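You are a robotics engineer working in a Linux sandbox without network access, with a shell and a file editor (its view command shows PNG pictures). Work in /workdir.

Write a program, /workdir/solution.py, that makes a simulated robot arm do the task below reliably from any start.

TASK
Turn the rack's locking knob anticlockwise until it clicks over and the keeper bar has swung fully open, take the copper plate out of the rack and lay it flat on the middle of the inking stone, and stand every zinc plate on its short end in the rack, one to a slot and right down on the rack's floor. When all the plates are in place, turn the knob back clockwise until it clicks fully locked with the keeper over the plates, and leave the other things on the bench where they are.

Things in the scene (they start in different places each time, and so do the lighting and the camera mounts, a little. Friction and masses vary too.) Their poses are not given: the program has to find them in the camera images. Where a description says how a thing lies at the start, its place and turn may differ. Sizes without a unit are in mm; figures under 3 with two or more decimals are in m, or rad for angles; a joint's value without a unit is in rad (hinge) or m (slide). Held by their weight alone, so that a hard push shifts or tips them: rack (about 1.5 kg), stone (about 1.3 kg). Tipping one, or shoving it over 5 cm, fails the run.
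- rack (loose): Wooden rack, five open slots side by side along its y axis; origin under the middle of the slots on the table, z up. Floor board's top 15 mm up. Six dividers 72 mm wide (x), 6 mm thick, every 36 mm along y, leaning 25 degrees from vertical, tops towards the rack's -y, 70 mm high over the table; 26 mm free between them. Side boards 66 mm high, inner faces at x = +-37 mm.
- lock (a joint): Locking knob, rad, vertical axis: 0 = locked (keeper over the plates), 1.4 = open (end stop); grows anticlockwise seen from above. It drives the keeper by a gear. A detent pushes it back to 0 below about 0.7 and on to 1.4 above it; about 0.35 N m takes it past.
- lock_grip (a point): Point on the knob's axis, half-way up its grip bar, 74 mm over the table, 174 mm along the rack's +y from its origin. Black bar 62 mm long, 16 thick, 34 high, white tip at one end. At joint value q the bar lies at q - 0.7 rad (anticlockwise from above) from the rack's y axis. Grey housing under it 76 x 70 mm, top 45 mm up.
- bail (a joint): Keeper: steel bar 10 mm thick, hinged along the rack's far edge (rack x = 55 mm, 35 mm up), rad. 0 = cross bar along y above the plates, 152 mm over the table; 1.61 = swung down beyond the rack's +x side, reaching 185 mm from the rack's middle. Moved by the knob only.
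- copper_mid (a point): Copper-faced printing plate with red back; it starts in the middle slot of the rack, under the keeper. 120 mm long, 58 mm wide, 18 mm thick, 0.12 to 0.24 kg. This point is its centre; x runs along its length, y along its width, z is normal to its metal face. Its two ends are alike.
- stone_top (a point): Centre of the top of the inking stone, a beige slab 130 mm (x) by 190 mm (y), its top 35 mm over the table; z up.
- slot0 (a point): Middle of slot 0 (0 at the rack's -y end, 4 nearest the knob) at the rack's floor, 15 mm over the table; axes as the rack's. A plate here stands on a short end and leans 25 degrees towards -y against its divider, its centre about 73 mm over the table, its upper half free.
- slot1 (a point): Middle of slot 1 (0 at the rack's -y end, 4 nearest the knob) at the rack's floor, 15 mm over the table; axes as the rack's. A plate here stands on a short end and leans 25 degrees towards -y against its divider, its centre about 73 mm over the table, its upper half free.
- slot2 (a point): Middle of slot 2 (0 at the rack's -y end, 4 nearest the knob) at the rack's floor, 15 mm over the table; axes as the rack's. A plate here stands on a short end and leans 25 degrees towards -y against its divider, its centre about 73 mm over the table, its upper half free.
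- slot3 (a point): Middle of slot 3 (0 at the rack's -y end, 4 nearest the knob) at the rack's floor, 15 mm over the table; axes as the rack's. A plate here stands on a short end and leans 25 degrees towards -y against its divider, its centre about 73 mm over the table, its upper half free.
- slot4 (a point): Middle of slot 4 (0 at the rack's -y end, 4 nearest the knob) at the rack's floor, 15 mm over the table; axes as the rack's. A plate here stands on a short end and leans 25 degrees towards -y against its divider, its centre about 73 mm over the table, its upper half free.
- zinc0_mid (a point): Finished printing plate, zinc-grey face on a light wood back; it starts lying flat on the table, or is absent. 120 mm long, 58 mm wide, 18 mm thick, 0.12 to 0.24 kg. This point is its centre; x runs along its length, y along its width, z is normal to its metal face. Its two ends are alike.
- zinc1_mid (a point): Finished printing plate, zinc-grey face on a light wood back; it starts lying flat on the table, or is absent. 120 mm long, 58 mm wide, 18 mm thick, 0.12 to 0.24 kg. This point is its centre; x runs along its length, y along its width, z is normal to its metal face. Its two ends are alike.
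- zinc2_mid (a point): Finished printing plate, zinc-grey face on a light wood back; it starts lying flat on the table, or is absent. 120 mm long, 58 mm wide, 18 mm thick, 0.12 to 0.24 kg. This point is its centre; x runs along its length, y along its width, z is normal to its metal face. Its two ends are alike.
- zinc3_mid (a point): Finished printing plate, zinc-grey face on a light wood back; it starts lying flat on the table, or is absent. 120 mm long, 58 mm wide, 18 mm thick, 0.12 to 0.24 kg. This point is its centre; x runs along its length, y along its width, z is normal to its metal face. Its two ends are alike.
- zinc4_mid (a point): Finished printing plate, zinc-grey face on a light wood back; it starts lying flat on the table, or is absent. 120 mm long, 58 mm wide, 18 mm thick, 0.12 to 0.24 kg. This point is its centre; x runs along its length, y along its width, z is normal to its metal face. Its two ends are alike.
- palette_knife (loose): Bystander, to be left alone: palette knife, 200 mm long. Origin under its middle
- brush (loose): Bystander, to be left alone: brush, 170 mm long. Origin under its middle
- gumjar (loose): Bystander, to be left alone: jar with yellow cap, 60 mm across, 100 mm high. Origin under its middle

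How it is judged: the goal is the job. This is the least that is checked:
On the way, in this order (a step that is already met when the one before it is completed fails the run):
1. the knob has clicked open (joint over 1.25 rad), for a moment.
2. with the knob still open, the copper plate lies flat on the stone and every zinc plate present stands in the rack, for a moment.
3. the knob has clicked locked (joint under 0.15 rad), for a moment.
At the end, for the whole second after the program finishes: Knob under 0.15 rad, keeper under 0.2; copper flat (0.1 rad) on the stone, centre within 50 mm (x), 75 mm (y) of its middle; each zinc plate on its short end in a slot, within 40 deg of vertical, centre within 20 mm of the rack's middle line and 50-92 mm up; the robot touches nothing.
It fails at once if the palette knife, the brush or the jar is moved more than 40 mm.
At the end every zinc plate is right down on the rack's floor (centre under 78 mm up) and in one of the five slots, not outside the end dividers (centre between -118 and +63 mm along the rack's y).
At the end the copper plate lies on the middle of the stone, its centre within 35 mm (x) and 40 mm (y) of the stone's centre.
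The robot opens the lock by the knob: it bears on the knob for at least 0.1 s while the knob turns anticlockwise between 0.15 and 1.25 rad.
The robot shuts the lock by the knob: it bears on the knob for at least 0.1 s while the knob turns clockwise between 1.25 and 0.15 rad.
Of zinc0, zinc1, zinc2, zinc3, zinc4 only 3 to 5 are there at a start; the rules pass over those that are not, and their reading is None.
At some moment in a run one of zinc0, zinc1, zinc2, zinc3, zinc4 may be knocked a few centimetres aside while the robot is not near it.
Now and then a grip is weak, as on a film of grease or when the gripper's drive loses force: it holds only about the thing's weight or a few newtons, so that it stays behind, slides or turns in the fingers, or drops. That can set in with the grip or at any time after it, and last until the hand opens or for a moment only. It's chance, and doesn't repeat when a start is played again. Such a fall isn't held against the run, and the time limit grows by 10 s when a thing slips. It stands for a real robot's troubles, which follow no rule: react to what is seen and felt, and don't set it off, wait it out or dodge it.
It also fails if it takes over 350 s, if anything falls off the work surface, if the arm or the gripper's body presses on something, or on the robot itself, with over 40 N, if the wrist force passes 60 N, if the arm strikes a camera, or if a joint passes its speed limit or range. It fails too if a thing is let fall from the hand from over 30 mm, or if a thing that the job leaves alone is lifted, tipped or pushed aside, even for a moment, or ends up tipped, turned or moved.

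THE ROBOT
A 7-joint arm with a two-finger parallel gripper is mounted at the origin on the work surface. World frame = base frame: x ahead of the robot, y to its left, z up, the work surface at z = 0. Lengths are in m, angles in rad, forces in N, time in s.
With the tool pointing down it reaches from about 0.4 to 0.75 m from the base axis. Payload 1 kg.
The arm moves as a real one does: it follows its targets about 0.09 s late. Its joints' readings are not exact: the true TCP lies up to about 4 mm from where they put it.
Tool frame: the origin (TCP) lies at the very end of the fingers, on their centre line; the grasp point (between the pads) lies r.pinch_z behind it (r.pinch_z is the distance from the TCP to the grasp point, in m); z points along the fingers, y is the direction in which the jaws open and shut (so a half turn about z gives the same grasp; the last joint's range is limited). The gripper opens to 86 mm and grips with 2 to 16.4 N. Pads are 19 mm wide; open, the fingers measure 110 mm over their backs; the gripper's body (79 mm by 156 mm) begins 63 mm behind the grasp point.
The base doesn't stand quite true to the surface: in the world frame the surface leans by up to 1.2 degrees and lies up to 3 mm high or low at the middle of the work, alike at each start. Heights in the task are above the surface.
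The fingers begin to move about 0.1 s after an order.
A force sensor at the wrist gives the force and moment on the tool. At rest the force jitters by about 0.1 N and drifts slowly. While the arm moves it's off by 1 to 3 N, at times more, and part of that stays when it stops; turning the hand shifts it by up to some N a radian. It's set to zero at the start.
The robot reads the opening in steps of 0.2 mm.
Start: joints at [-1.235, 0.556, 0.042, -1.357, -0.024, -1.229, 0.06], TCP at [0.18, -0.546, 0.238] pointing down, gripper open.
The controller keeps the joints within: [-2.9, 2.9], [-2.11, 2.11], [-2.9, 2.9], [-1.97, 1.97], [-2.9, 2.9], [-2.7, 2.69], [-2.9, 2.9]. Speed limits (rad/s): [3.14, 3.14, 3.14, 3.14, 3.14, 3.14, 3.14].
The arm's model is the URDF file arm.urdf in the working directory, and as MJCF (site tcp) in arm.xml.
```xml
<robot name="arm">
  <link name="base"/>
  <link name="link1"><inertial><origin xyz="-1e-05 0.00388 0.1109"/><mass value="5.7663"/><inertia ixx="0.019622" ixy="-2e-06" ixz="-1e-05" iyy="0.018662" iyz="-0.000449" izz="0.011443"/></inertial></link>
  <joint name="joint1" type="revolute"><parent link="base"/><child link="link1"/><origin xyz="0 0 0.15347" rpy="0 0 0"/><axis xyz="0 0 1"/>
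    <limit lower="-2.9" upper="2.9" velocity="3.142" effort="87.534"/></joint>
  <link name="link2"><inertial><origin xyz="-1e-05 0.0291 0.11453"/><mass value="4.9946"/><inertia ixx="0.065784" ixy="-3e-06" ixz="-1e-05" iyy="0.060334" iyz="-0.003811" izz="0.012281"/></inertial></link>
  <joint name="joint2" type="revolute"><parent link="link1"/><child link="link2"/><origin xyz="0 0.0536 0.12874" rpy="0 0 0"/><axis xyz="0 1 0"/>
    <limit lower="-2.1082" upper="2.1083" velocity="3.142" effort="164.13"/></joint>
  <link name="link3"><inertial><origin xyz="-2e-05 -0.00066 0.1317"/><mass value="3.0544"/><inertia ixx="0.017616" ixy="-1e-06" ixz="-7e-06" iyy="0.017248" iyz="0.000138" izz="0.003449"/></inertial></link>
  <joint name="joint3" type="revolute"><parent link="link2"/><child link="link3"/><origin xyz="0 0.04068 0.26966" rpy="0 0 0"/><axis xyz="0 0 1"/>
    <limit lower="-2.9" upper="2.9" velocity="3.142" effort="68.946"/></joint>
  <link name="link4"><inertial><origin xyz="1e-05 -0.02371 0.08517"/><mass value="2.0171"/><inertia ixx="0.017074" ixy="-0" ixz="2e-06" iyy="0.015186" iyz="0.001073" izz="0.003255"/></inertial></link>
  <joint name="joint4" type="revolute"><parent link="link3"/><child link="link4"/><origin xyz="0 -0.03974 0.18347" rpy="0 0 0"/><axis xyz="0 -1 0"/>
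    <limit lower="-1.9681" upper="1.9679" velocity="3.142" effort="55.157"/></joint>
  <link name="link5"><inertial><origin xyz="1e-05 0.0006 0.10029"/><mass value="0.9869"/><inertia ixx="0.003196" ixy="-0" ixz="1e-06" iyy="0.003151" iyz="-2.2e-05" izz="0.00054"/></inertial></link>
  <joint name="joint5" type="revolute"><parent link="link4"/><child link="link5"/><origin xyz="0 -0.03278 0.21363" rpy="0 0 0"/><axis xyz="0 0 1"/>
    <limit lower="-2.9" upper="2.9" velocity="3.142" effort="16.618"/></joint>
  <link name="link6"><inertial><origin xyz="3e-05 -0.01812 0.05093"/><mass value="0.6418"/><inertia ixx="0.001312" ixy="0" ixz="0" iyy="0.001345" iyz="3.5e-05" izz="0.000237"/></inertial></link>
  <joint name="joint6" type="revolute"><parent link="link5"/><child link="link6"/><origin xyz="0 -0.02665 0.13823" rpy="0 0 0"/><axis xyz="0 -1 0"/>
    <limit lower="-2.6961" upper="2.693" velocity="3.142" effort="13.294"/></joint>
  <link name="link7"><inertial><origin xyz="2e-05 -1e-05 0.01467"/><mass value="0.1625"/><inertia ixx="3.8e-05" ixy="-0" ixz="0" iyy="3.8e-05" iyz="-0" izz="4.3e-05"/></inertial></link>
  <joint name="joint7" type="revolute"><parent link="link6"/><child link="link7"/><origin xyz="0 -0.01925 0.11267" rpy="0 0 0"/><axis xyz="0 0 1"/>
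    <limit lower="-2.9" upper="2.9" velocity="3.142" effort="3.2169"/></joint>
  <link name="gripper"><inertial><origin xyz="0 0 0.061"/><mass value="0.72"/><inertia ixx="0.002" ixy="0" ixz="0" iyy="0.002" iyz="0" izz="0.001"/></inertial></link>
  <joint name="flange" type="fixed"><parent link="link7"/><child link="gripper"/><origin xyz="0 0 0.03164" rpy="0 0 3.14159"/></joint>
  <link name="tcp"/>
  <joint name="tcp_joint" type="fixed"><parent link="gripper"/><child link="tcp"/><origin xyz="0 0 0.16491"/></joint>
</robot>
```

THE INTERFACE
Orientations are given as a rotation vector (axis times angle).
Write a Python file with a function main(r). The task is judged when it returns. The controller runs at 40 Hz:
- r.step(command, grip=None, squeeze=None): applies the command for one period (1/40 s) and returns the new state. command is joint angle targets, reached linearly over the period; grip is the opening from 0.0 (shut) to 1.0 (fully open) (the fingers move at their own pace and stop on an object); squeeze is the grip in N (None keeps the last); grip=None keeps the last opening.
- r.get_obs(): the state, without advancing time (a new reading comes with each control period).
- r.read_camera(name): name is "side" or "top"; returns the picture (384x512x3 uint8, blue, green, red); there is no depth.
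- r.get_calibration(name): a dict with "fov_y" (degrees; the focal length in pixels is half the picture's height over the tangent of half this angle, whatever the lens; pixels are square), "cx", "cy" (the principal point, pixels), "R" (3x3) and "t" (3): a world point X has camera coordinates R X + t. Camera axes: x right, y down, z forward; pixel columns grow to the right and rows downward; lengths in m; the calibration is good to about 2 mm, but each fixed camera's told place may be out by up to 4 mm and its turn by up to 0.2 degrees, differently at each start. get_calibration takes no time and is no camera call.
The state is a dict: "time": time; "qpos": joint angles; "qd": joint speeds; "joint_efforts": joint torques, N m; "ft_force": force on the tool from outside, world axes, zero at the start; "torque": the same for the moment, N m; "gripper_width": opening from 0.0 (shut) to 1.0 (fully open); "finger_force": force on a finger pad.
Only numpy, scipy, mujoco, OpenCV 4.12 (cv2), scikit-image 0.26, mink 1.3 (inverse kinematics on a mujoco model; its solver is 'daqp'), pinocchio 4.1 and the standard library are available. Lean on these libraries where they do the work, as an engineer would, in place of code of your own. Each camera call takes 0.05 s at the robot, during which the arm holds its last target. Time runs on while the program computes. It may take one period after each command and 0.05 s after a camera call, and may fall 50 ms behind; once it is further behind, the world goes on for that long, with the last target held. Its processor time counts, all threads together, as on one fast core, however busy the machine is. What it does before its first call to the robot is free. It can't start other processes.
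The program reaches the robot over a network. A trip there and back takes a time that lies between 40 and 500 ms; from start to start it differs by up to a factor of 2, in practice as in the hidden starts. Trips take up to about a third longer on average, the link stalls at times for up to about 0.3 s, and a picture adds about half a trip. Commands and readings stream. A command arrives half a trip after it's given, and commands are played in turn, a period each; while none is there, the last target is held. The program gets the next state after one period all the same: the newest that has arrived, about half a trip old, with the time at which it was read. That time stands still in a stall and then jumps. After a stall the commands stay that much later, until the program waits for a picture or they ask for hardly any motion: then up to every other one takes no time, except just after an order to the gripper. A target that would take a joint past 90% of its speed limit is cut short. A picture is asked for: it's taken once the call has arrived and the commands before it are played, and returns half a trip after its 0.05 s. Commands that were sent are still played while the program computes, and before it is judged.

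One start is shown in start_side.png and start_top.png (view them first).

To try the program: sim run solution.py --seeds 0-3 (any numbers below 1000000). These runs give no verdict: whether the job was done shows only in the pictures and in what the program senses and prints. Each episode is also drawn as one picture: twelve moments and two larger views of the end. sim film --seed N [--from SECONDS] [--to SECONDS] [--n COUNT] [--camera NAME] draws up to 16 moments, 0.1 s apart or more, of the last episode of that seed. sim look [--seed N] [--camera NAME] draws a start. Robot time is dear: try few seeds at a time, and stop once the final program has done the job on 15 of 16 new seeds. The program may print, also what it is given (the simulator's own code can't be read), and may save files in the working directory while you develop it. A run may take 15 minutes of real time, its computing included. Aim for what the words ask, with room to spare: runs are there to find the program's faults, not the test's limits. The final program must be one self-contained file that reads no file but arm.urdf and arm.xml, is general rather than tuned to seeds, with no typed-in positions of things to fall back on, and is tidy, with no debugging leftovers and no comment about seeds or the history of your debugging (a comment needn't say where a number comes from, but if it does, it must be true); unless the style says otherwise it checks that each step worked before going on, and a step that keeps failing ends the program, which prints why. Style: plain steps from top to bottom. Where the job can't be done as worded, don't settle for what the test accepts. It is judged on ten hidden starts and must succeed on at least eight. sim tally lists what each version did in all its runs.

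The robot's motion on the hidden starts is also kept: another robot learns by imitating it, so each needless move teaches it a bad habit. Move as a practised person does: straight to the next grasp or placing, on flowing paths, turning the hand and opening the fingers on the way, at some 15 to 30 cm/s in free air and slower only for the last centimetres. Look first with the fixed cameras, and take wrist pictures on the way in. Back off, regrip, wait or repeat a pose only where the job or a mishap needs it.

View /workdir/start_side.png

View /workdir/start_top.png

```bash
cd /workdir; ls -la; cat arm.xml; sim --help; sim run --help; sim look --help; sim film --help; nproc; python -V
```

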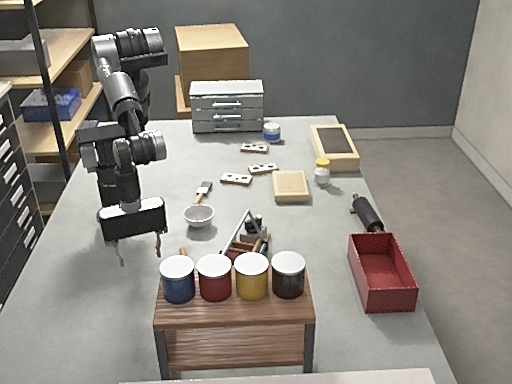

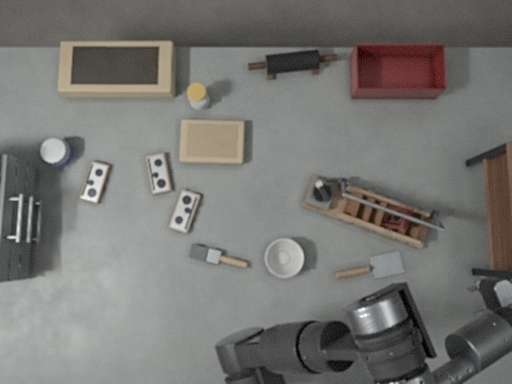

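```text
total 568
drwxr-xr-x  3 agent agent   4096 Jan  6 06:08 .
drwxr-xr-x 23 root  root    4096 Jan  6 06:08 ..
-rw-r--r--  1 agent agent   3485 Jan  1  1970 arm.urdf
-rw-r--r--  1 agent agent   2420 Jan  1  1970 arm.xml
drwxr-xr-x  2 agent agent   4096 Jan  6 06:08 pics
-rw-r--r--  1 agent agent 294890 Jan  1  1970 start_side.png
-rw-r--r--  1 agent agent 262515 Jan  1  1970 start_top.png
<mujoco model="arm">
  <compiler angle="radian" eulerseq="XYZ"/>
  <worldbody>
    <body name="link1" pos="0 0 0.15347" euler="0 0 0">
      <joint name="joint1" axis="0 0 1" range="-2.9 2.9" armature="1.2"/>
      <inertial pos="-1e-05 0.00388 0.1109" mass="5.7663" fullinertia="0.019622 0.018662 0.011443 -2e-06 -1e-05 -0.000449"/>
      <body name="link2" pos="0 0.0536 0.12874" euler="0 0 0">
        <joint name="joint2" axis="0 1 0" range="-2.1082 2.1083" armature="2.99"/>
        <inertial pos="-1e-05 0.0291 0.11453" mass="4.9946" fullinertia="0.065784 0.060334 0.012281 -3e-06 -1e-05 -0.003811"/>
        <body name="link3" pos="0 0.04068 0.26966" euler="0 0 0">
          <joint name="joint3" axis="0 0 1" range="-2.9 2.9" armature="0.602"/>
          <inertial pos="-2e-05 -0.00066 0.1317" mass="3.0544" fullinertia="0.017616 0.017248 0.003449 -1e-06 -7e-06 0.000138"/>
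          <body name="link4" pos="0 -0.03974 0.18347" euler="0 0 0">
            <joint name="joint4" axis="0 -1 0" range="-1.9681 1.9679" armature="0.567"/>
            <inertial pos="1e-05 -0.02371 0.08517" mass="2.0171" fullinertia="0.017074 0.015186 0.003255 -0 2e-06 0.001073"/>
            <body name="link5" pos="0 -0.03278 0.21363" euler="0 0 0">
              <joint name="joint5" axis="0 0 1" range="-2.9 2.9" armature="0.107"/>
              <inertial pos="1e-05 0.0006 0.10029" mass="0.9869" fullinertia="0.003196 0.003151 0.00054 -0 1e-06 -2.2e-05"/>
              <body name="link6" pos="0 -0.02665 0.13823" euler="0 0 0">
                <joint name="joint6" axis="0 -1 0" range="-2.6961 2.693" armature="0.075"/>
                <inertial pos="3e-05 -0.01812 0.05093" mass="0.6418" fullinertia="0.001312 0.001345 0.000237 0 0 3.5e-05"/>
                <body name="link7" pos="0 -0.01925 0.11267" euler="0 0 0">
                  <joint name="joint7" axis="0 0 1" range="-2.9 2.9" armature="0.00458"/>
                  <inertial pos="2e-05 -1e-05 0.01467" mass="0.1625" fullinertia="3.8e-05 3.8e-05 4.3e-05 -0 0 -0"/>
                  <body name="gripper" pos="0 0 0.03164" euler="0 0 3.14159">
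                    <inertial pos="0 0 0.061" mass="0.72" diaginertia="0.002 0.002 0.001"/>
                    <site name="tcp" pos="0 0 0.16491"/>
                  </body>
                </body>
              </body>
            </body>
          </body>
        </body>
      </body>
    </body>
  </worldbody>
</mujoco>usage: sim [-h] {run,look,film,tally} ...

positional arguments:
  {run,look,film,tally}

options:
  -h, --help            show this help message and exit
usage: sim run [-h] [--seeds SEEDS] [--film] program

positional arguments:
  program

options:
  -h, --help     show this help message and exit
  --seeds SEEDS
  --film
usage: sim look [-h] [--seed SEED] [--camera CAMERA]

options:
  -h, --help       show this help message and exit
  --seed SEED
  --camera CAMERA
usage: sim film [-h] [--seed SEED] [--from START] [--to STOP] [--n N]
                [--camera CAMERA]

options:
  -h, --help       show this help message and exit
  --seed SEED
  --from START
  --to STOP
  --n N
  --camera CAMERA
4
Python 3.13.15
```

```bash
cd /workdir; for s in 0 1 2 3 4 5; do sim look --seed $s; done; ls -la pics; sim tally
```

```text
picture: /workdir/pics/look_1.png
picture: /workdir/pics/look_2.png
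picture: /workdir/pics/look_3.png
picture: /workdir/pics/look_4.png
picture: /workdir/pics/look_5.png
picture: /workdir/pics/look_6.png
total 1744
drwxr-xr-x 2 agent agent   4096 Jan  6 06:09 .
drwxr-xr-x 3 agent agent   4096 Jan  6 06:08 ..
-rw-r--r-- 1 agent agent 291551 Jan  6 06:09 look_1.png
-rw-r--r-- 1 agent agent 296617 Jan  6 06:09 look_2.png
-rw-r--r-- 1 agent agent 293546 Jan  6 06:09 look_3.png
-rw-r--r-- 1 agent agent 292998 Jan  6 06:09 look_4.png
-rw-r--r-- 1 agent agent 291059 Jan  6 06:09 look_5.png
-rw-r--r-- 1 agent agent 297646 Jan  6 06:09 look_6.png
no runs yet
```

View /workdir/pics/look_1.png

```bash
cd /workdir; mkdir -p d; cat > cap.py <<'E'
import numpy as np, cv2, pickle, time, os
def main(r):
    k=len([f for f in os.listdir('/workdir/d') if f.startswith('cap')])
    D={}
    print([a for a in dir(r) if not a.startswith('_')], r.pinch_z)
    for c in ('top','side'):
        D[c]=[r.read_camera(c) for i in range(3)]
        D[c+'_cal']=r.get_calibration(c)
    D['obs']=r.get_obs()
    print(D['obs'],D['top_cal'],D['side_cal'])
    pickle.dump(D,open('/workdir/d/cap%02d.pkl'%k,'wb'))
E
sim run cap.py --seeds 0-1; ls d
```

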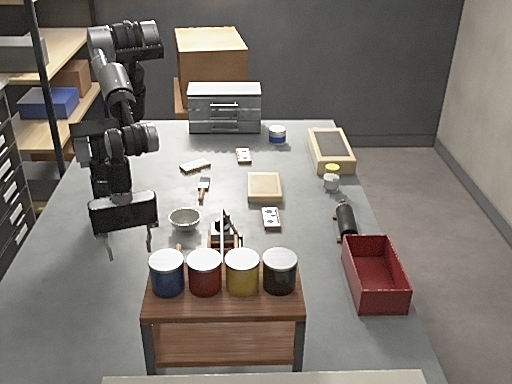

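```text
seed 0: ran (3.59 s)
  peaks (forces smoothed over 0.04 s; joint_speed as a share of its limit): {'wrist_N': 1.51, 'joint_speed': 0.01}
  printed:
    ['MotionError', 'get_calibration', 'get_obs', 'pinch_z', 'read_camera', 'step'] 0.0115
    {'time': 2.1833, 'qpos': array([-1.23554425,  0.56607899,  0.04361851, -1.36530187, -0.02164989,
           -1.22907335,  0.06029582]), 'qd': array([-0.00017919,  0.00153411,  0.000877  ,  0.00200319, -0.00017708,
           -0.00138196, -0.00140236]), 'joint_efforts': array([ 1.09762571e-01, -3.02262978e+01, -1.76455380e+00,  8.75351990e+00,
           -5.95120898e-01, -1.43282270e-01,  1.99729319e-02]), 'ft_force': array([-0.06778656, -0.05190453,  0.90812382]), 'torque': array([-0.00978231, -0.00482467, -0.0002084 ]), 'finger_force': 0.0, 'gripper_width': 1.0001636661211128} {'fov_y': 43.02875094677774, 'cx': 252.30843981400523, 'cy': 182.29311508831844, 'R': array([[-0.00592909, -0.99984404,  0.0166356 ],
           [-0.98892428,  0.00339553, -0.1483821 ],
           [ 0.14830247, -0.01733112, -0.98879017]]), 't': array([0.00263739, 0.52484367, 1.37066671])} {'fov_y': 40.98092737168354, 'cx': 256.27478593343255, 'cy': 191.97664963837715, 'R': array([[ 0.99906734, -0.04102074,  0.01348148],
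           [-0.00979703, -0.51942652, -0.85445896],
           [ 0.04205318,  0.85352996, -0.51934395]]), 't': array([-0.5226082 ,  0.07171437,  1.85479226])}
seed 1: ran (3.65 s)
  peaks (forces smoothed over 0.04 s; joint_speed as a share of its limit): {'wrist_N': 1.51, 'joint_speed': 0.01}
  printed:
    ['MotionError', 'get_calibration', 'get_obs', 'pinch_z', 'read_camera', 'step'] 0.0115
    {'time': 2.225, 'qpos': array([-1.23555346,  0.56610329,  0.04363054, -1.36529464, -0.02164351,
           -1.22908812,  0.06027826]), 'qd': array([ 0.00043167, -0.00127802,  0.00021747,  0.00093811,  0.00076835,
            0.00038787, -0.00043284]), 'joint_efforts': array([ 1.14622959e-01, -3.02450584e+01, -1.73684198e+00,  8.79653824e+00,
           -6.21432771e-01, -1.79200691e-01,  1.77962370e-02]), 'ft_force': array([ 0.09910001, -0.10987382,  1.0778095 ]), 'torque': array([-0.02502761,  0.01048258, -0.00664207]), 'finger_force': 0.0, 'gripper_width': 1.0001636661211128} {'fov_y': 43.02875094677774, 'cx': 252.30843981400523, 'cy': 182.29311508831844, 'R': array([[-0.02004981, -0.99972728,  0.01197348],
           [-0.98766701,  0.01794511, -0.15553733],
           [ 0.15528004, -0.01494431, -0.98775745]]), 't': array([0.02336298, 0.52273258, 1.39159302])} {'fov_y': 40.98092737168354, 'cx': 256.27478593343255, 'cy': 191.97664963837715, 'R': array([[ 0.99800649, -0.06011815, -0.01920549],
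           [-0.04798069, -0.52506564, -0.84970814],
           [ 0.04099874,  0.84893574, -0.52690343]]), 't': array([-0.51665961,  0.0945357 ,  1.85070906])}
2 run
cap00.pkl
```

```bash
cd /workdir; rm pics/*; for s in $(seq 0 11); do sim look --seed $s --camera top; done; ls pics; python -c "
import cv2,glob,numpy as np
fs=sorted(glob.glob('pics/look_*'),key=lambda s:int(s.split('_')[1][:-4]))
im=[cv2.imread(f) for f in fs];print(im[0].shape)
cv2.imwrite('d/m1.png',np.vstack([np.hstack(im[i:i+3]) for i in (0,3)]))
cv2.imwrite('d/m2.png',np.vstack([np.hstack(im[i:i+3]) for i in (6,9)]))
"
```

View /workdir/d/m1.png

View /workdir/d/m2.png

```text
picture: /workdir/pics/look_7.png
picture: /workdir/pics/look_8.png
picture: /workdir/pics/look_9.png
picture: /workdir/pics/look_10.png
picture: /workdir/pics/look_11.png
picture: /workdir/pics/look_12.png
picture: /workdir/pics/look_13.png
picture: /workdir/pics/look_14.png
picture: /workdir/pics/look_15.png
picture: /workdir/pics/look_16.png
picture: /workdir/pics/look_17.png
picture: /workdir/pics/look_18.png
look_10.png
look_11.png
look_12.png
look_13.png
look_14.png
look_15.png
look_16.png
look_17.png
look_18.png
look_7.png
look_8.png
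look_9.png
(384, 512, 3)
```

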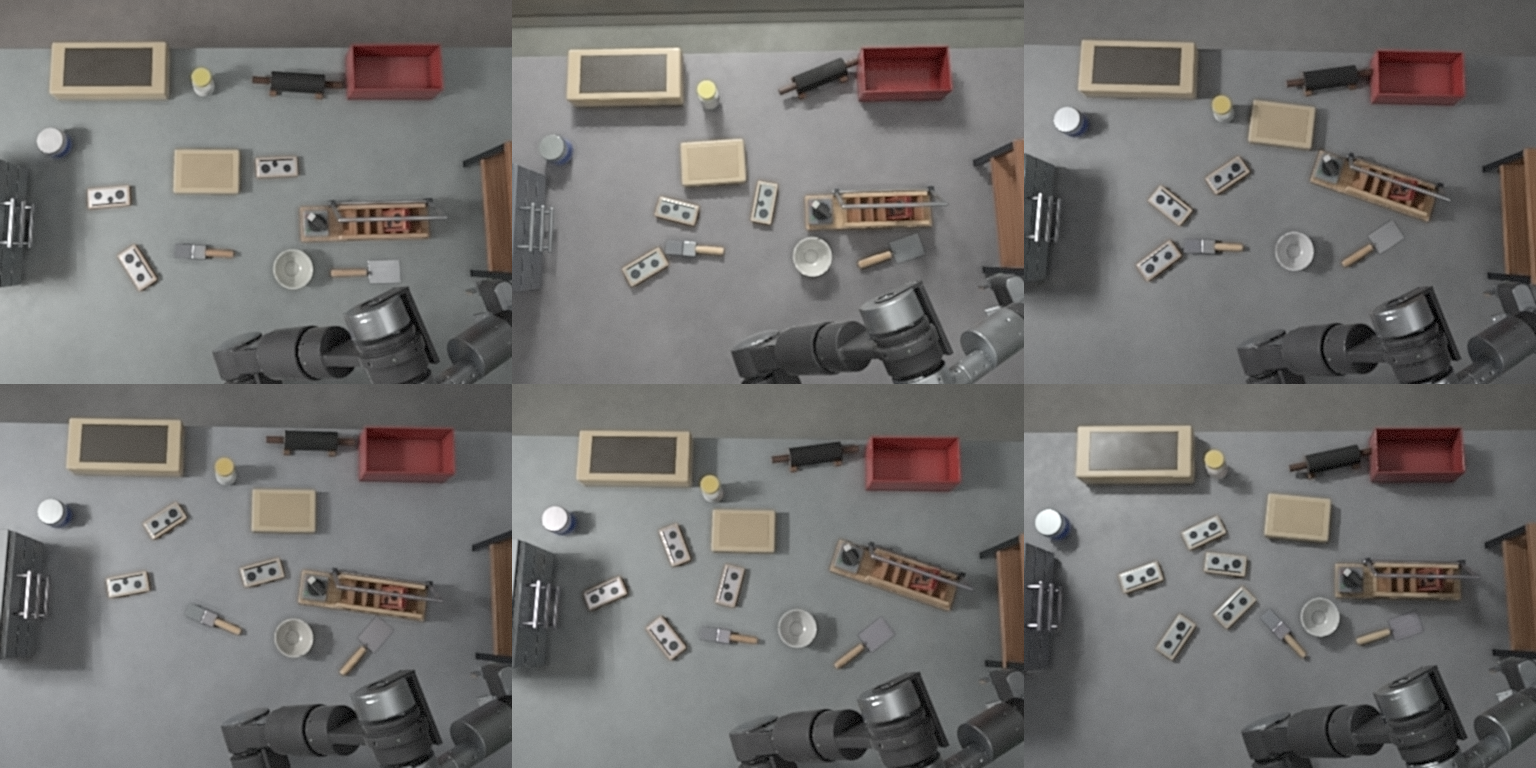

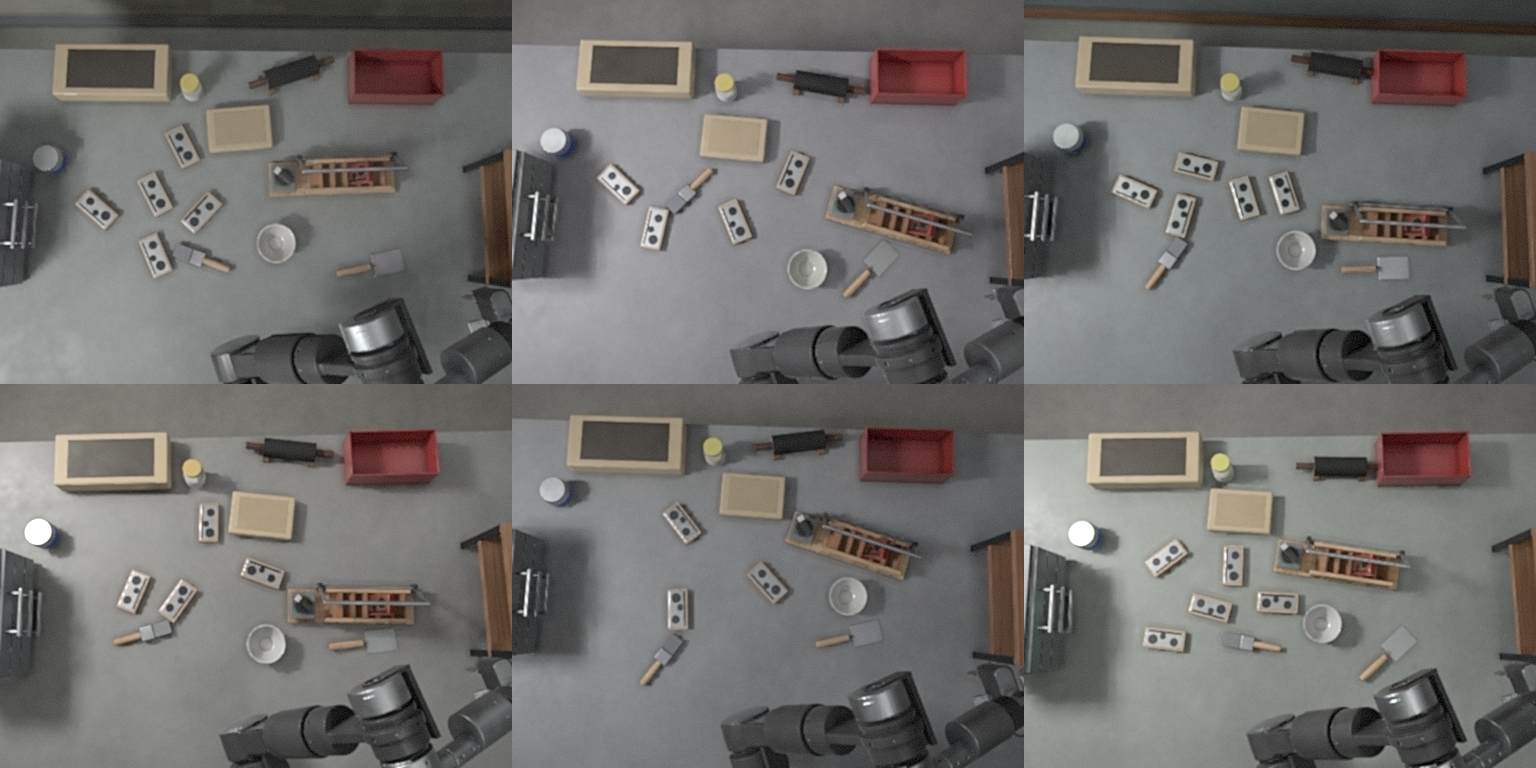

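```bash
cd /workdir; rm d/cap*; cat > cap.py <<'E'
import numpy as np, cv2, pickle, time, os
def main(r):
    D={}
    for c in ('top','side'):
        D[c]=[r.read_camera(c) for i in range(2 if c=='top' else 1)]
        D[c+'_cal']=r.get_calibration(c)
    k='%06d'%(abs(D['top_cal']['t'][0])*1e7%1e6)
    print(k, r.get_obs()['time'])
    pickle.dump(D,open('/workdir/d/cap%s.pkl'%k,'wb'))
E
sim run cap.py --seeds 0-11 | tee d/cap.log | grep -v peaks; ls d
```

```text
seed 0: ran (2.43 s)
  printed:
    026373 1.025
seed 1: ran (2.48 s)
  printed:
    233629 1.0667
seed 2: ran (2.3 s)
  printed:
    082599 0.9
seed 3: ran (2.42 s)
  printed:
    148967 1.0083
seed 4: ran (2.28 s)
  printed:
    115423 0.8917
seed 5: ran (2.49 s)
  printed:
    099885 1.075
seed 6: ran (2.63 s)
  printed:
    092064 1.1917
seed 7: ran (2.4 s)
  printed:
    091410 0.9917
seed 8: ran (2.29 s)
  printed:
    196271 0.8917
seed 9: ran (2.25 s)
  printed:
    196405 0.8667
seed 10: ran (2.43 s)
  printed:
    167950 1.0167
seed 11: ran (2.5 s)
  printed:
    250210 1.0833
12 run
cap.log
cap026373.pkl
cap082599.pkl
cap091410.pkl
cap092064.pkl
cap099885.pkl
cap115423.pkl
cap148967.pkl
cap167950.pkl
cap196271.pkl
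cap196405.pkl
cap233629.pkl
cap250210.pkl
m1.png
m2.png
```

```bash
cd /workdir; cat > dev.py <<'E'
import re,pickle,numpy as np,cv2
ks=re.findall(r'seed (\d+): ran.*?printed:\s+(\d+)',open('d/cap.log').read(),re.S)
CAP={int(s):pickle.load(open('d/cap%s.pkl'%k,'rb')) for s,k in ks}
def proj(cal,X):
    X=np.asarray(X,float);c=X@cal['R'].T+cal['t'];f=192/np.tan(np.radians(cal['fov_y']/2))
    return np.stack([cal['cx']+f*c[...,0]/c[...,2],cal['cy']+f*c[...,1]/c[...,2]],-1)
E
python -c "
from dev import *
for s in CAP:
  c=CAP[s]['top_cal'];c2=CAP[s]['side_cal'];print(s,-c['R'].T@c['t'],c['fov_y'],-c2['R'].T@c2['t'])
t=[]
for s,x,y in ((0,290,170),(1,280,160),(2,275,140),(7,300,175)):
  im=np.mean(CAP[s]['top'],0).astype('uint8')
  t.append(cv2.resize(im[y:y+95,x:x+170],None,fx=5,fy=5,interpolation=cv2.INTER_CUBIC))
cv2.imwrite('d/z.png',np.vstack([np.hstack(t[:2]),np.hstack(t[2:])]))
t=[cv2.resize(CAP[s]['side'][0][120:290,140:350],None,fx=4,fy=4,interpolation=cv2.INTER_CUBIC) for s in (2,6,10,11)]
cv2.imwrite('d/z2.png',np.vstack([np.hstack(t[:2]),np.hstack(t[2:])]))
cv2.imwrite('d/z3.png',cv2.resize(CAP[5]['top'][0][90:290,80:320],None,fx=6,fy=6,interpolation=cv2.INTER_CUBIC))
"
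```

View /workdir/d/z.png

View /workdir/d/z2.png

View /workdir/d/z3.png

```text
0 [0.31577303 0.02461005 1.4331353 ] 43.02875094677774 [ 0.44482345 -1.56730819  1.03159766]
1 [0.30066752 0.0347725  1.45558107] 43.02875094677774 [ 0.44428879 -1.55255624  1.04555   ]
2 [0.31033406 0.05272945 1.45841297] 43.02875094677774 [ 0.43993969 -1.54953015  1.06689514]
3 [0.32359169 0.03582937 1.46004686] 43.02875094677774 [ 0.424416   -1.54537794  1.03094823]
4 [0.30129932 0.02202669 1.4600416 ] 43.02875094677774 [ 0.45996674 -1.57878569  1.06049078]
5 [0.30961062 0.04713478 1.44676809] 43.02875094677774 [ 0.4284002 -1.5556049  1.049881 ]
6 [0.33765764 0.02065648 1.44824238] 43.02875094677774 [ 0.44575827 -1.56844408  1.04330581]
7 [0.29801988 0.02615093 1.43920077] 43.02875094677774 [ 0.42680986 -1.57238757  1.05083476]
8 [0.331645   0.04475423 1.44972686] 43.02875094677774 [ 0.45985458 -1.56398012  1.06880102]
9 [0.30871672 0.03367041 1.45933056] 43.02875094677774 [ 0.45823328 -1.55106366  1.05473036]
10 [0.33625179 0.02705355 1.46569181] 43.02875094677774 [ 0.46193031 -1.54960673  1.06906142]
11 [0.30764958 0.02747305 1.46545222] 43.02875094677774 [ 0.45072824 -1.56858253  1.07201498]
```

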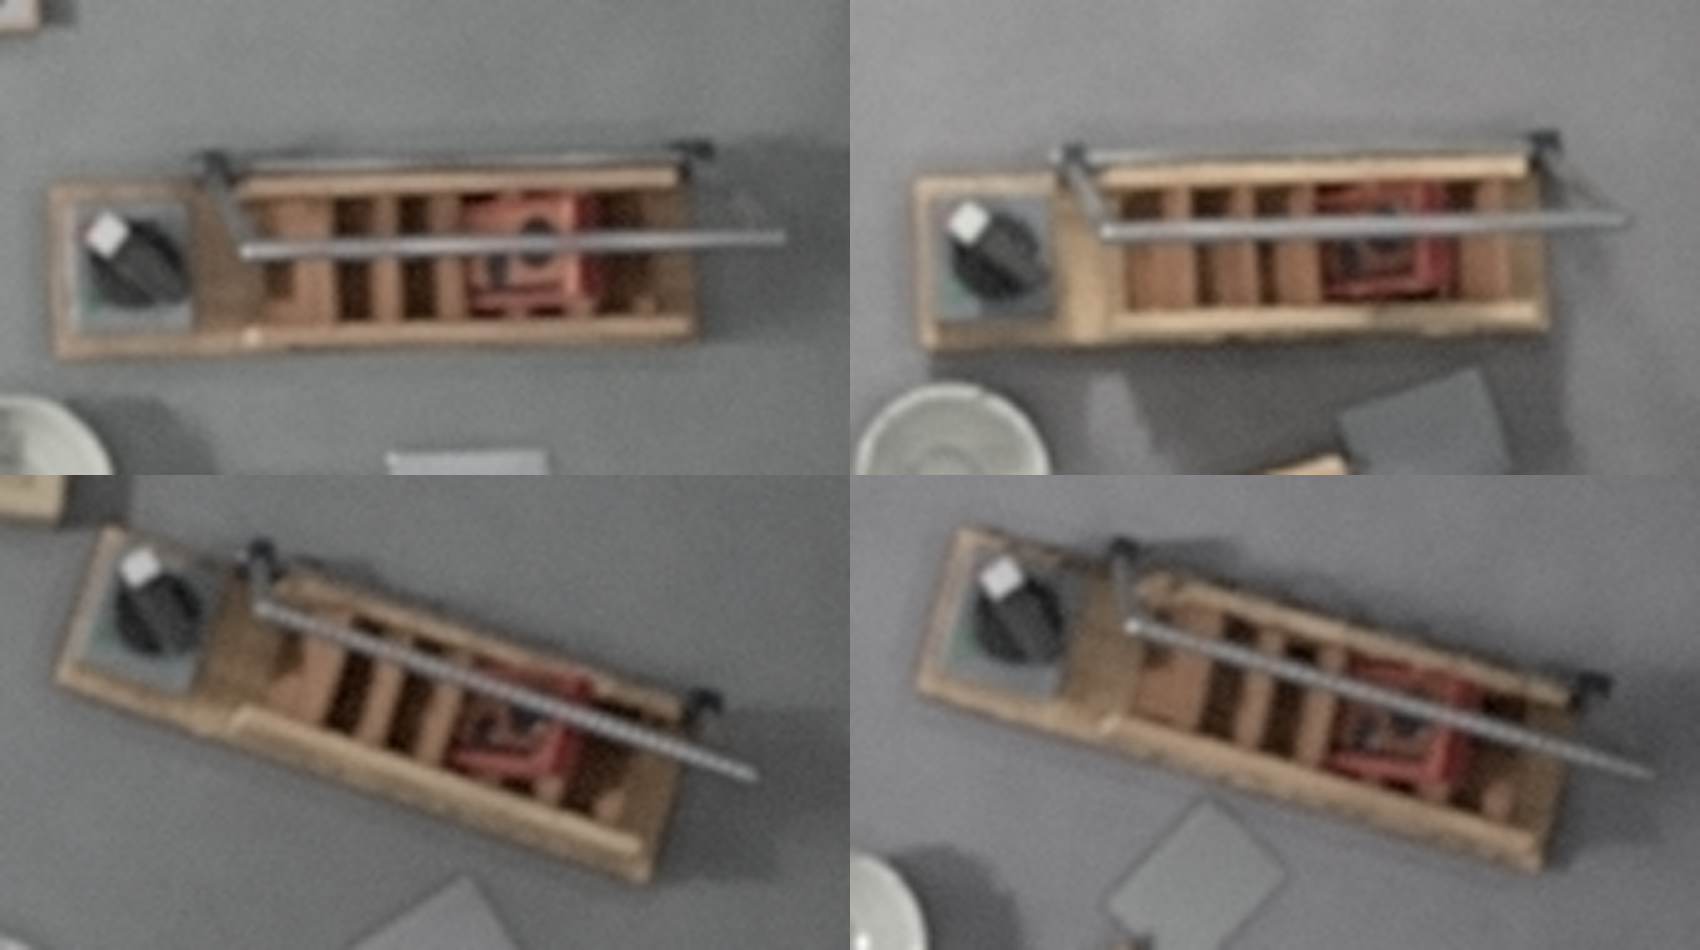

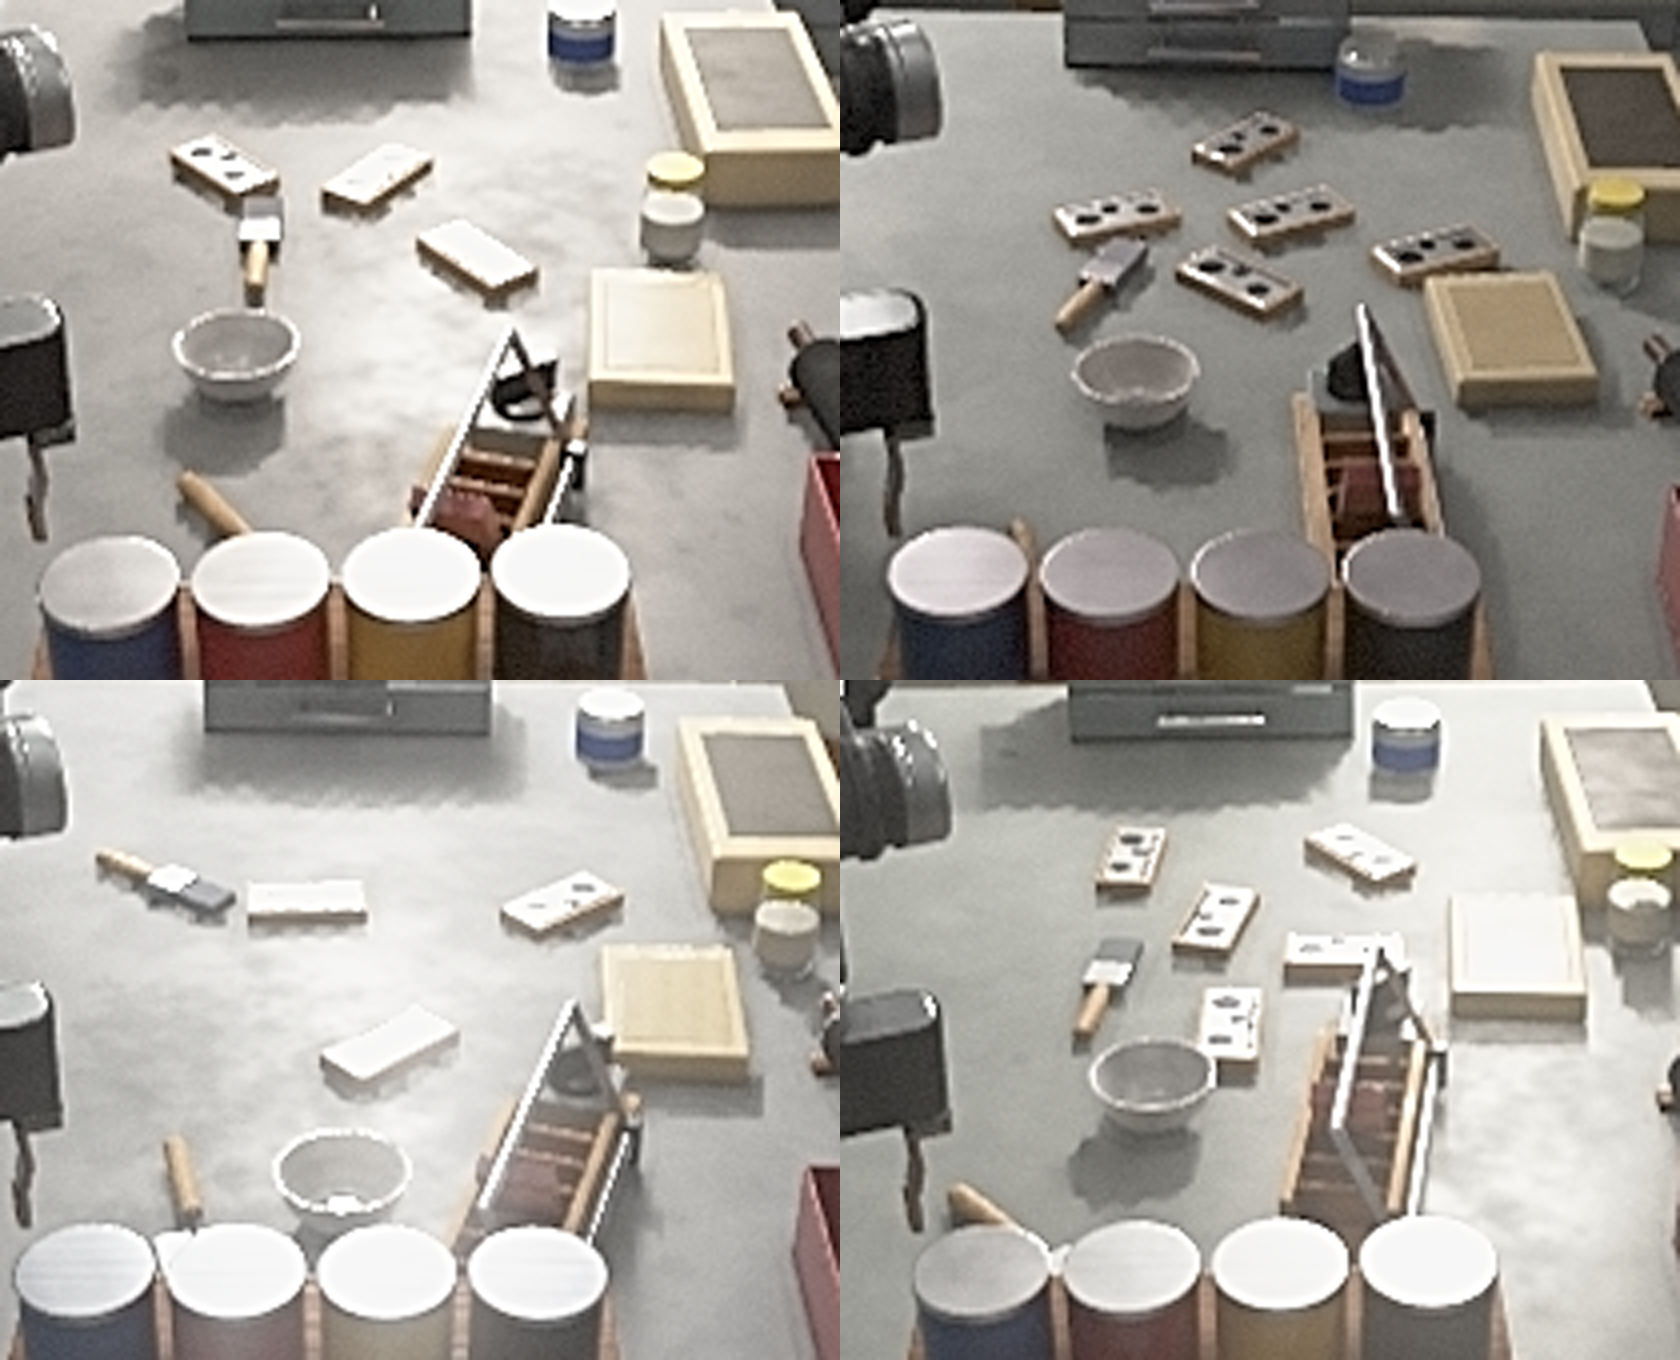

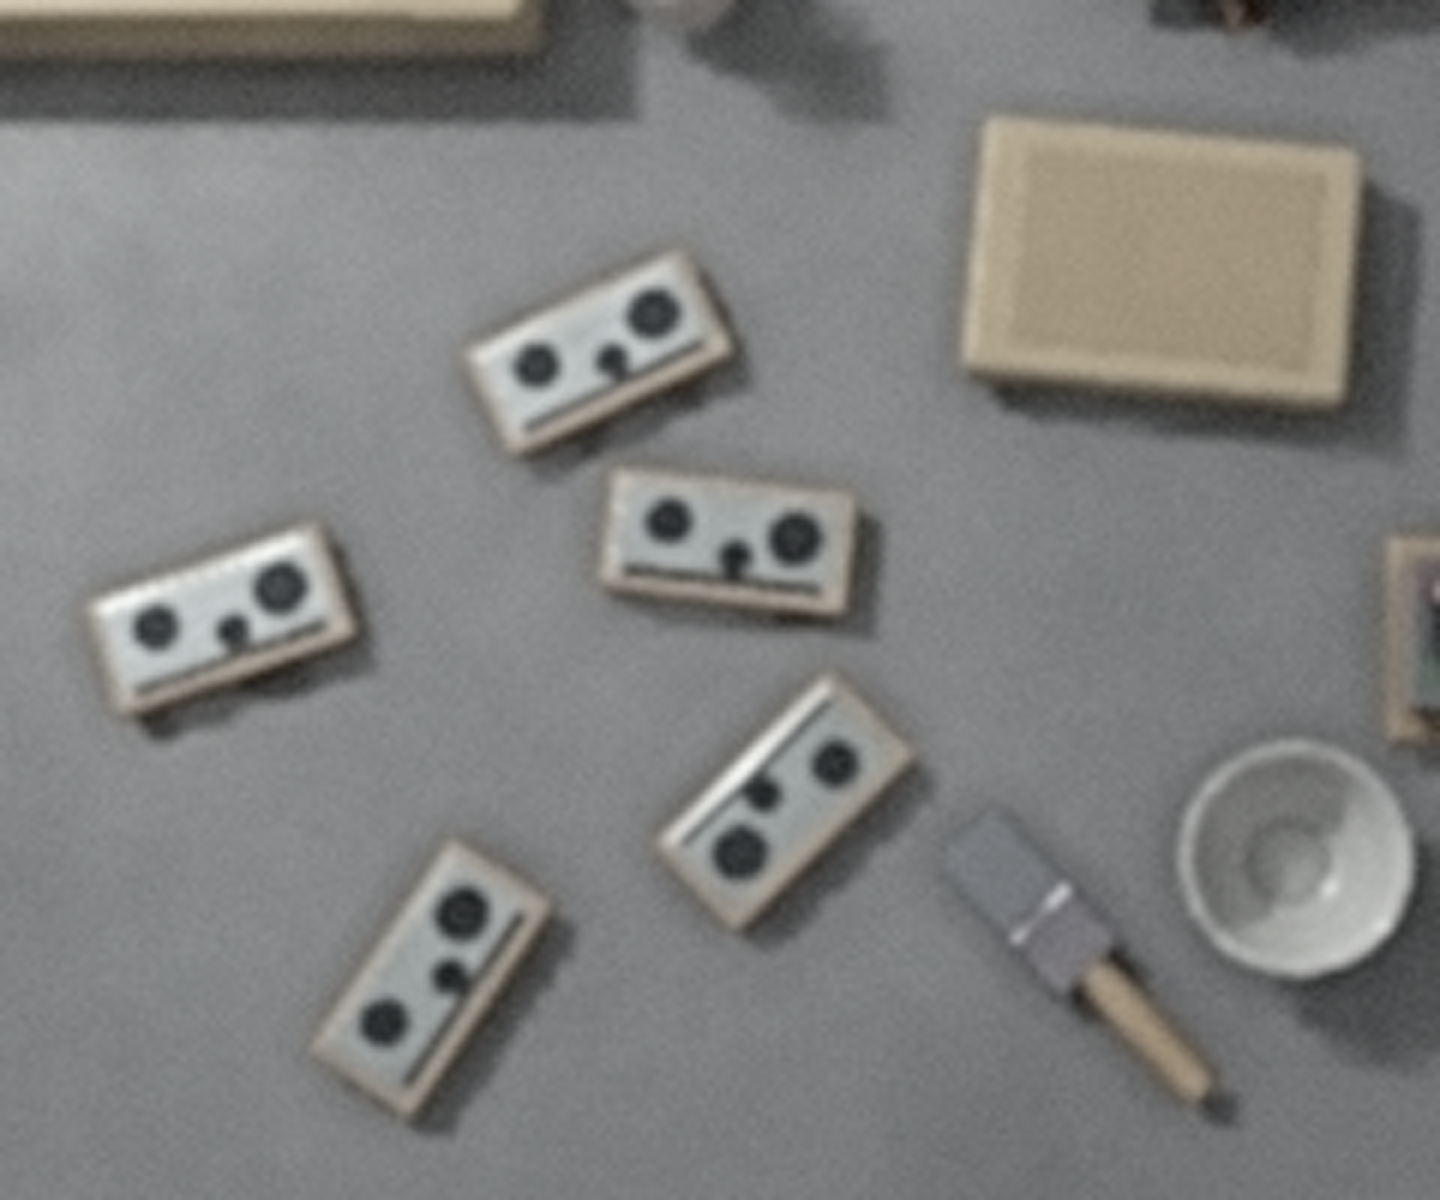

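```bash
cd /workdir; cat > t1.py <<'E'
from dev import *
from scipy.ndimage import gaussian_filter
# far table edge straightness
for s in CAP:
    g=gaussian_filter(np.mean(CAP[s]['top'],0).mean(2),(0.7,3))
    cal=CAP[s]['top_cal']
    d=np.gradient(g,axis=0)
    P=[]
    for x in range(4,510,4):
        y=30+np.argmax(d[30:66,x]);a,b,c=d[y-1:y+2,x]
        P.append((x,y+0.5*(a-c)/(a-2*b+c)))
    P=np.array(P);best=None;rng=np.random.default_rng(0)
    for i in range(2000):
        k=rng.choice(len(P),3,replace=False);p=np.polyfit(P[k,0]-252,P[k,1],2)
        m=abs(np.polyval(p,P[:,0]-252)-P[:,1])<.3
        if abs(p[0])<1e-4 and (best is None or m.sum()>best.sum()):best=m
    p=np.polyfit(P[best,0]-252,P[best,1],2)
    f=192/np.tan(np.radians(cal['fov_y']/2))
    def bp(u,v):
        C=-cal['R'].T@cal['t'];r=cal['R'].T@np.array([(u-cal['cx'])/f,(v-cal['cy'])/f,1]);return (C-r*C[2]/r[2])[:2]
    print(s,best.sum(),'sag px at 250',round(p[0]*250**2,2),[bp(x+252,np.polyval(p,x)).round(4) for x in(-230,0,230)])
E
python t1.py 2>&1 | grep -v Warn
cat > t2.py <<'E'
import mujoco,numpy as np
m=mujoco.MjModel.from_xml_path('arm.xml');d=mujoco.MjData(m)
for q in ([-1.235, 0.556, 0.042, -1.357, -0.024, -1.229, 0.06],[-1.23554425,  0.56607899,  0.04361851, -1.36530187, -0.02164989,-1.22907335,  0.06029582]):
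  d.qpos[:]=q;mujoco.mj_forward(m,d);print(d.site_xpos,d.site_xmat.reshape(3,3).round(3),d.qfrc_bias)
print(d.xpos)
E
python t2.py
```

```text
0 69 sag px at 250 0.23 [array([0.9499, 0.7061]), array([ 0.9538, -0.0021]), array([ 0.9564, -0.7223])]
1 73 sag px at 250 -0.01 [array([0.9429, 0.7268]), array([0.9469, 0.0054]), array([ 0.9511, -0.7269])]
2 60 sag px at 250 -0.18 [array([0.9516, 0.7221]), array([0.9557, 0.0068]), array([ 0.9609, -0.734 ])]
3 52 sag px at 250 0.0 [array([0.9457, 0.757 ]), array([0.9507, 0.0379]), array([ 0.9559, -0.686 ])]
4 54 sag px at 250 -0.11 [array([0.9426, 0.7527]), array([0.9438, 0.025 ]), array([ 0.9457, -0.7045])]
5 74 sag px at 250 -0.04 [array([0.9464, 0.7068]), array([ 0.9485, -0.0031]), array([ 0.9509, -0.7343])]
6 54 sag px at 250 0.31 [array([0.9401, 0.7136]), array([0.9486, 0.003 ]), array([ 0.9554, -0.7195])]
7 65 sag px at 250 0.18 [array([0.9413, 0.756 ]), array([0.9486, 0.0373]), array([ 0.9548, -0.6832])]
8 60 sag px at 250 0.27 [array([0.9466, 0.7099]), array([0.9507, 0.0036]), array([ 0.9534, -0.7274])]
9 67 sag px at 250 0.0 [array([0.9516, 0.7176]), array([ 0.9551, -0.0044]), array([ 0.9587, -0.74  ])]
10 52 sag px at 250 0.14 [array([0.9467, 0.7216]), array([0.9487, 0.0076]), array([ 0.9499, -0.7211])]
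11 72 sag px at 250 -0.09 [array([0.9384, 0.7473]), array([0.9441, 0.02  ]), array([ 0.9504, -0.7109])]
[[ 0.18027953 -0.54607481  0.23836855]] [[ 0.314 -0.949 -0.   ]
 [-0.949 -0.314 -0.   ]
 [ 0.     0.    -1.   ]] [ 0.00000000e+00 -2.94704735e+01 -1.75391251e+00  9.41128300e+00
 -6.35347356e-01 -7.27975607e-05 -1.57901855e-08]
[[ 0.18002826 -0.54192472  0.22968241]] [[ 0.314 -0.949 -0.004]
 [-0.949 -0.314  0.018]
 [-0.018 -0.002 -1.   ]] [ 0.00000000e+00 -2.96964316e+01 -1.77036194e+00  9.31139713e+00
 -6.24448967e-01 -3.63986635e-02  3.58959878e-07]
[[ 0.          0.          0.        ]
 [ 0.          0.          0.15347   ]
 [ 0.05061595  0.01763479  0.28221   ]
 [ 0.13661415 -0.10555539  0.50980584]
 [ 0.13197773 -0.21292052  0.66372706]
 [ 0.17577117 -0.41043863  0.58769394]
 [ 0.19910982 -0.54041212  0.53890915]
 [ 0.18079275 -0.54549841  0.42619843]
 [ 0.18066969 -0.54492313  0.3945639 ]]
```

```bash
cd /workdir; cat > probe1.py <<'E'
import numpy as np, mujoco, mink, pickle, time, cv2
from scipy.spatial.transform import Rotation as Ro, Slerp
m=mujoco.MjModel.from_xml_path('arm.xml');cfg=mink.Configuration(m);dd=mujoco.MjData(m)
task=mink.FrameTask('tcp','site',1.0,0.3,lm_damping=1e-3);post=mink.PostureTask(m,cost=np.array([0,0,.02,0,0,0,0])+1e-4)
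post.set_target(np.zeros(7));lim=[mink.ConfigurationLimit(m)]
def fk(q):
    dd.qpos[:]=q;mujoco.mj_kinematics(m,dd);return dd.site_xpos[0].copy(),dd.site_xmat[0].reshape(3,3).copy()
def ik(p,R,q):
    cfg.update(q);task.set_target(mink.SE3.from_rotation_and_translation(mink.SO3.from_matrix(R),p))
    for i in range(3): cfg.integrate_inplace(mink.solve_ik(cfg,[task,post],1.,'daqp',1e-6,limits=lim),1.)
    return cfg.q.copy()
def main(r):
    L=[];o=r.get_obs();print(o);S={'q':np.array(o['qpos']),'g':1.}
    def step(tag):
        o=r.step(S['q'],grip=S['g'],squeeze=16);L.append((tag,S['q'].copy(),o,S['g']));return o
    def move(p,R,T,tag):
        p0,R0=fk(S['q']);sl=Slerp([0,1],Ro.from_matrix([R0,R]));n=int(T*40)
        for i in range(1,n+1):
            t=i/n;s=t**3*(10-15*t+6*t*t);S['q']=ik(p0+(np.array(p)-p0)*s,sl(min(s,1)).as_matrix(),S['q']);step(tag)
    def hold(T,tag):
        for i in range(int(T*40)):o=step(tag)
        return o
    hold(1,'h')
    D=np.array([[1,0,0],[0,-1,0],[0,0,-1.]])
    S['g']=0
    move([.42,-.3,.25],D,1.5,'m')
    ims=[]
    for x,y in ((.66,-.35),(.42,-.03),(.66,.3),(.45,.42)):
        move([x,y,.2],D,1.5,'m');move([x,y,.02],D,1.,'m');o=hold(.7,'h');f0=o['ft_force'];z=.02
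        ims.append((r.read_camera('top'),r.read_camera('side'),o))
        while z>-.03:
            z-=.01/40;S['q']=ik(np.array([x,y,z]),D,S['q']);o=step('t')
            if o['ft_force'][2]-f0[2]>6:break
        hold(.4,'c');move([x,y,.2],D,1.,'m')
    pickle.dump((L,ims),open('/workdir/d/p1.pkl','wb'))
E
python -c "
from dev import *
for x,y in ((.66,-.35),(.42,-.03),(.66,.3),(.45,.42)): print(proj(CAP[0]['top_cal'],[x,y,0]))"
```

```text
[367.47343618 139.67313648]
[262.55017876 219.46259252]
[152.04704795 140.07964812]
[109.2794989 209.9660137]
```

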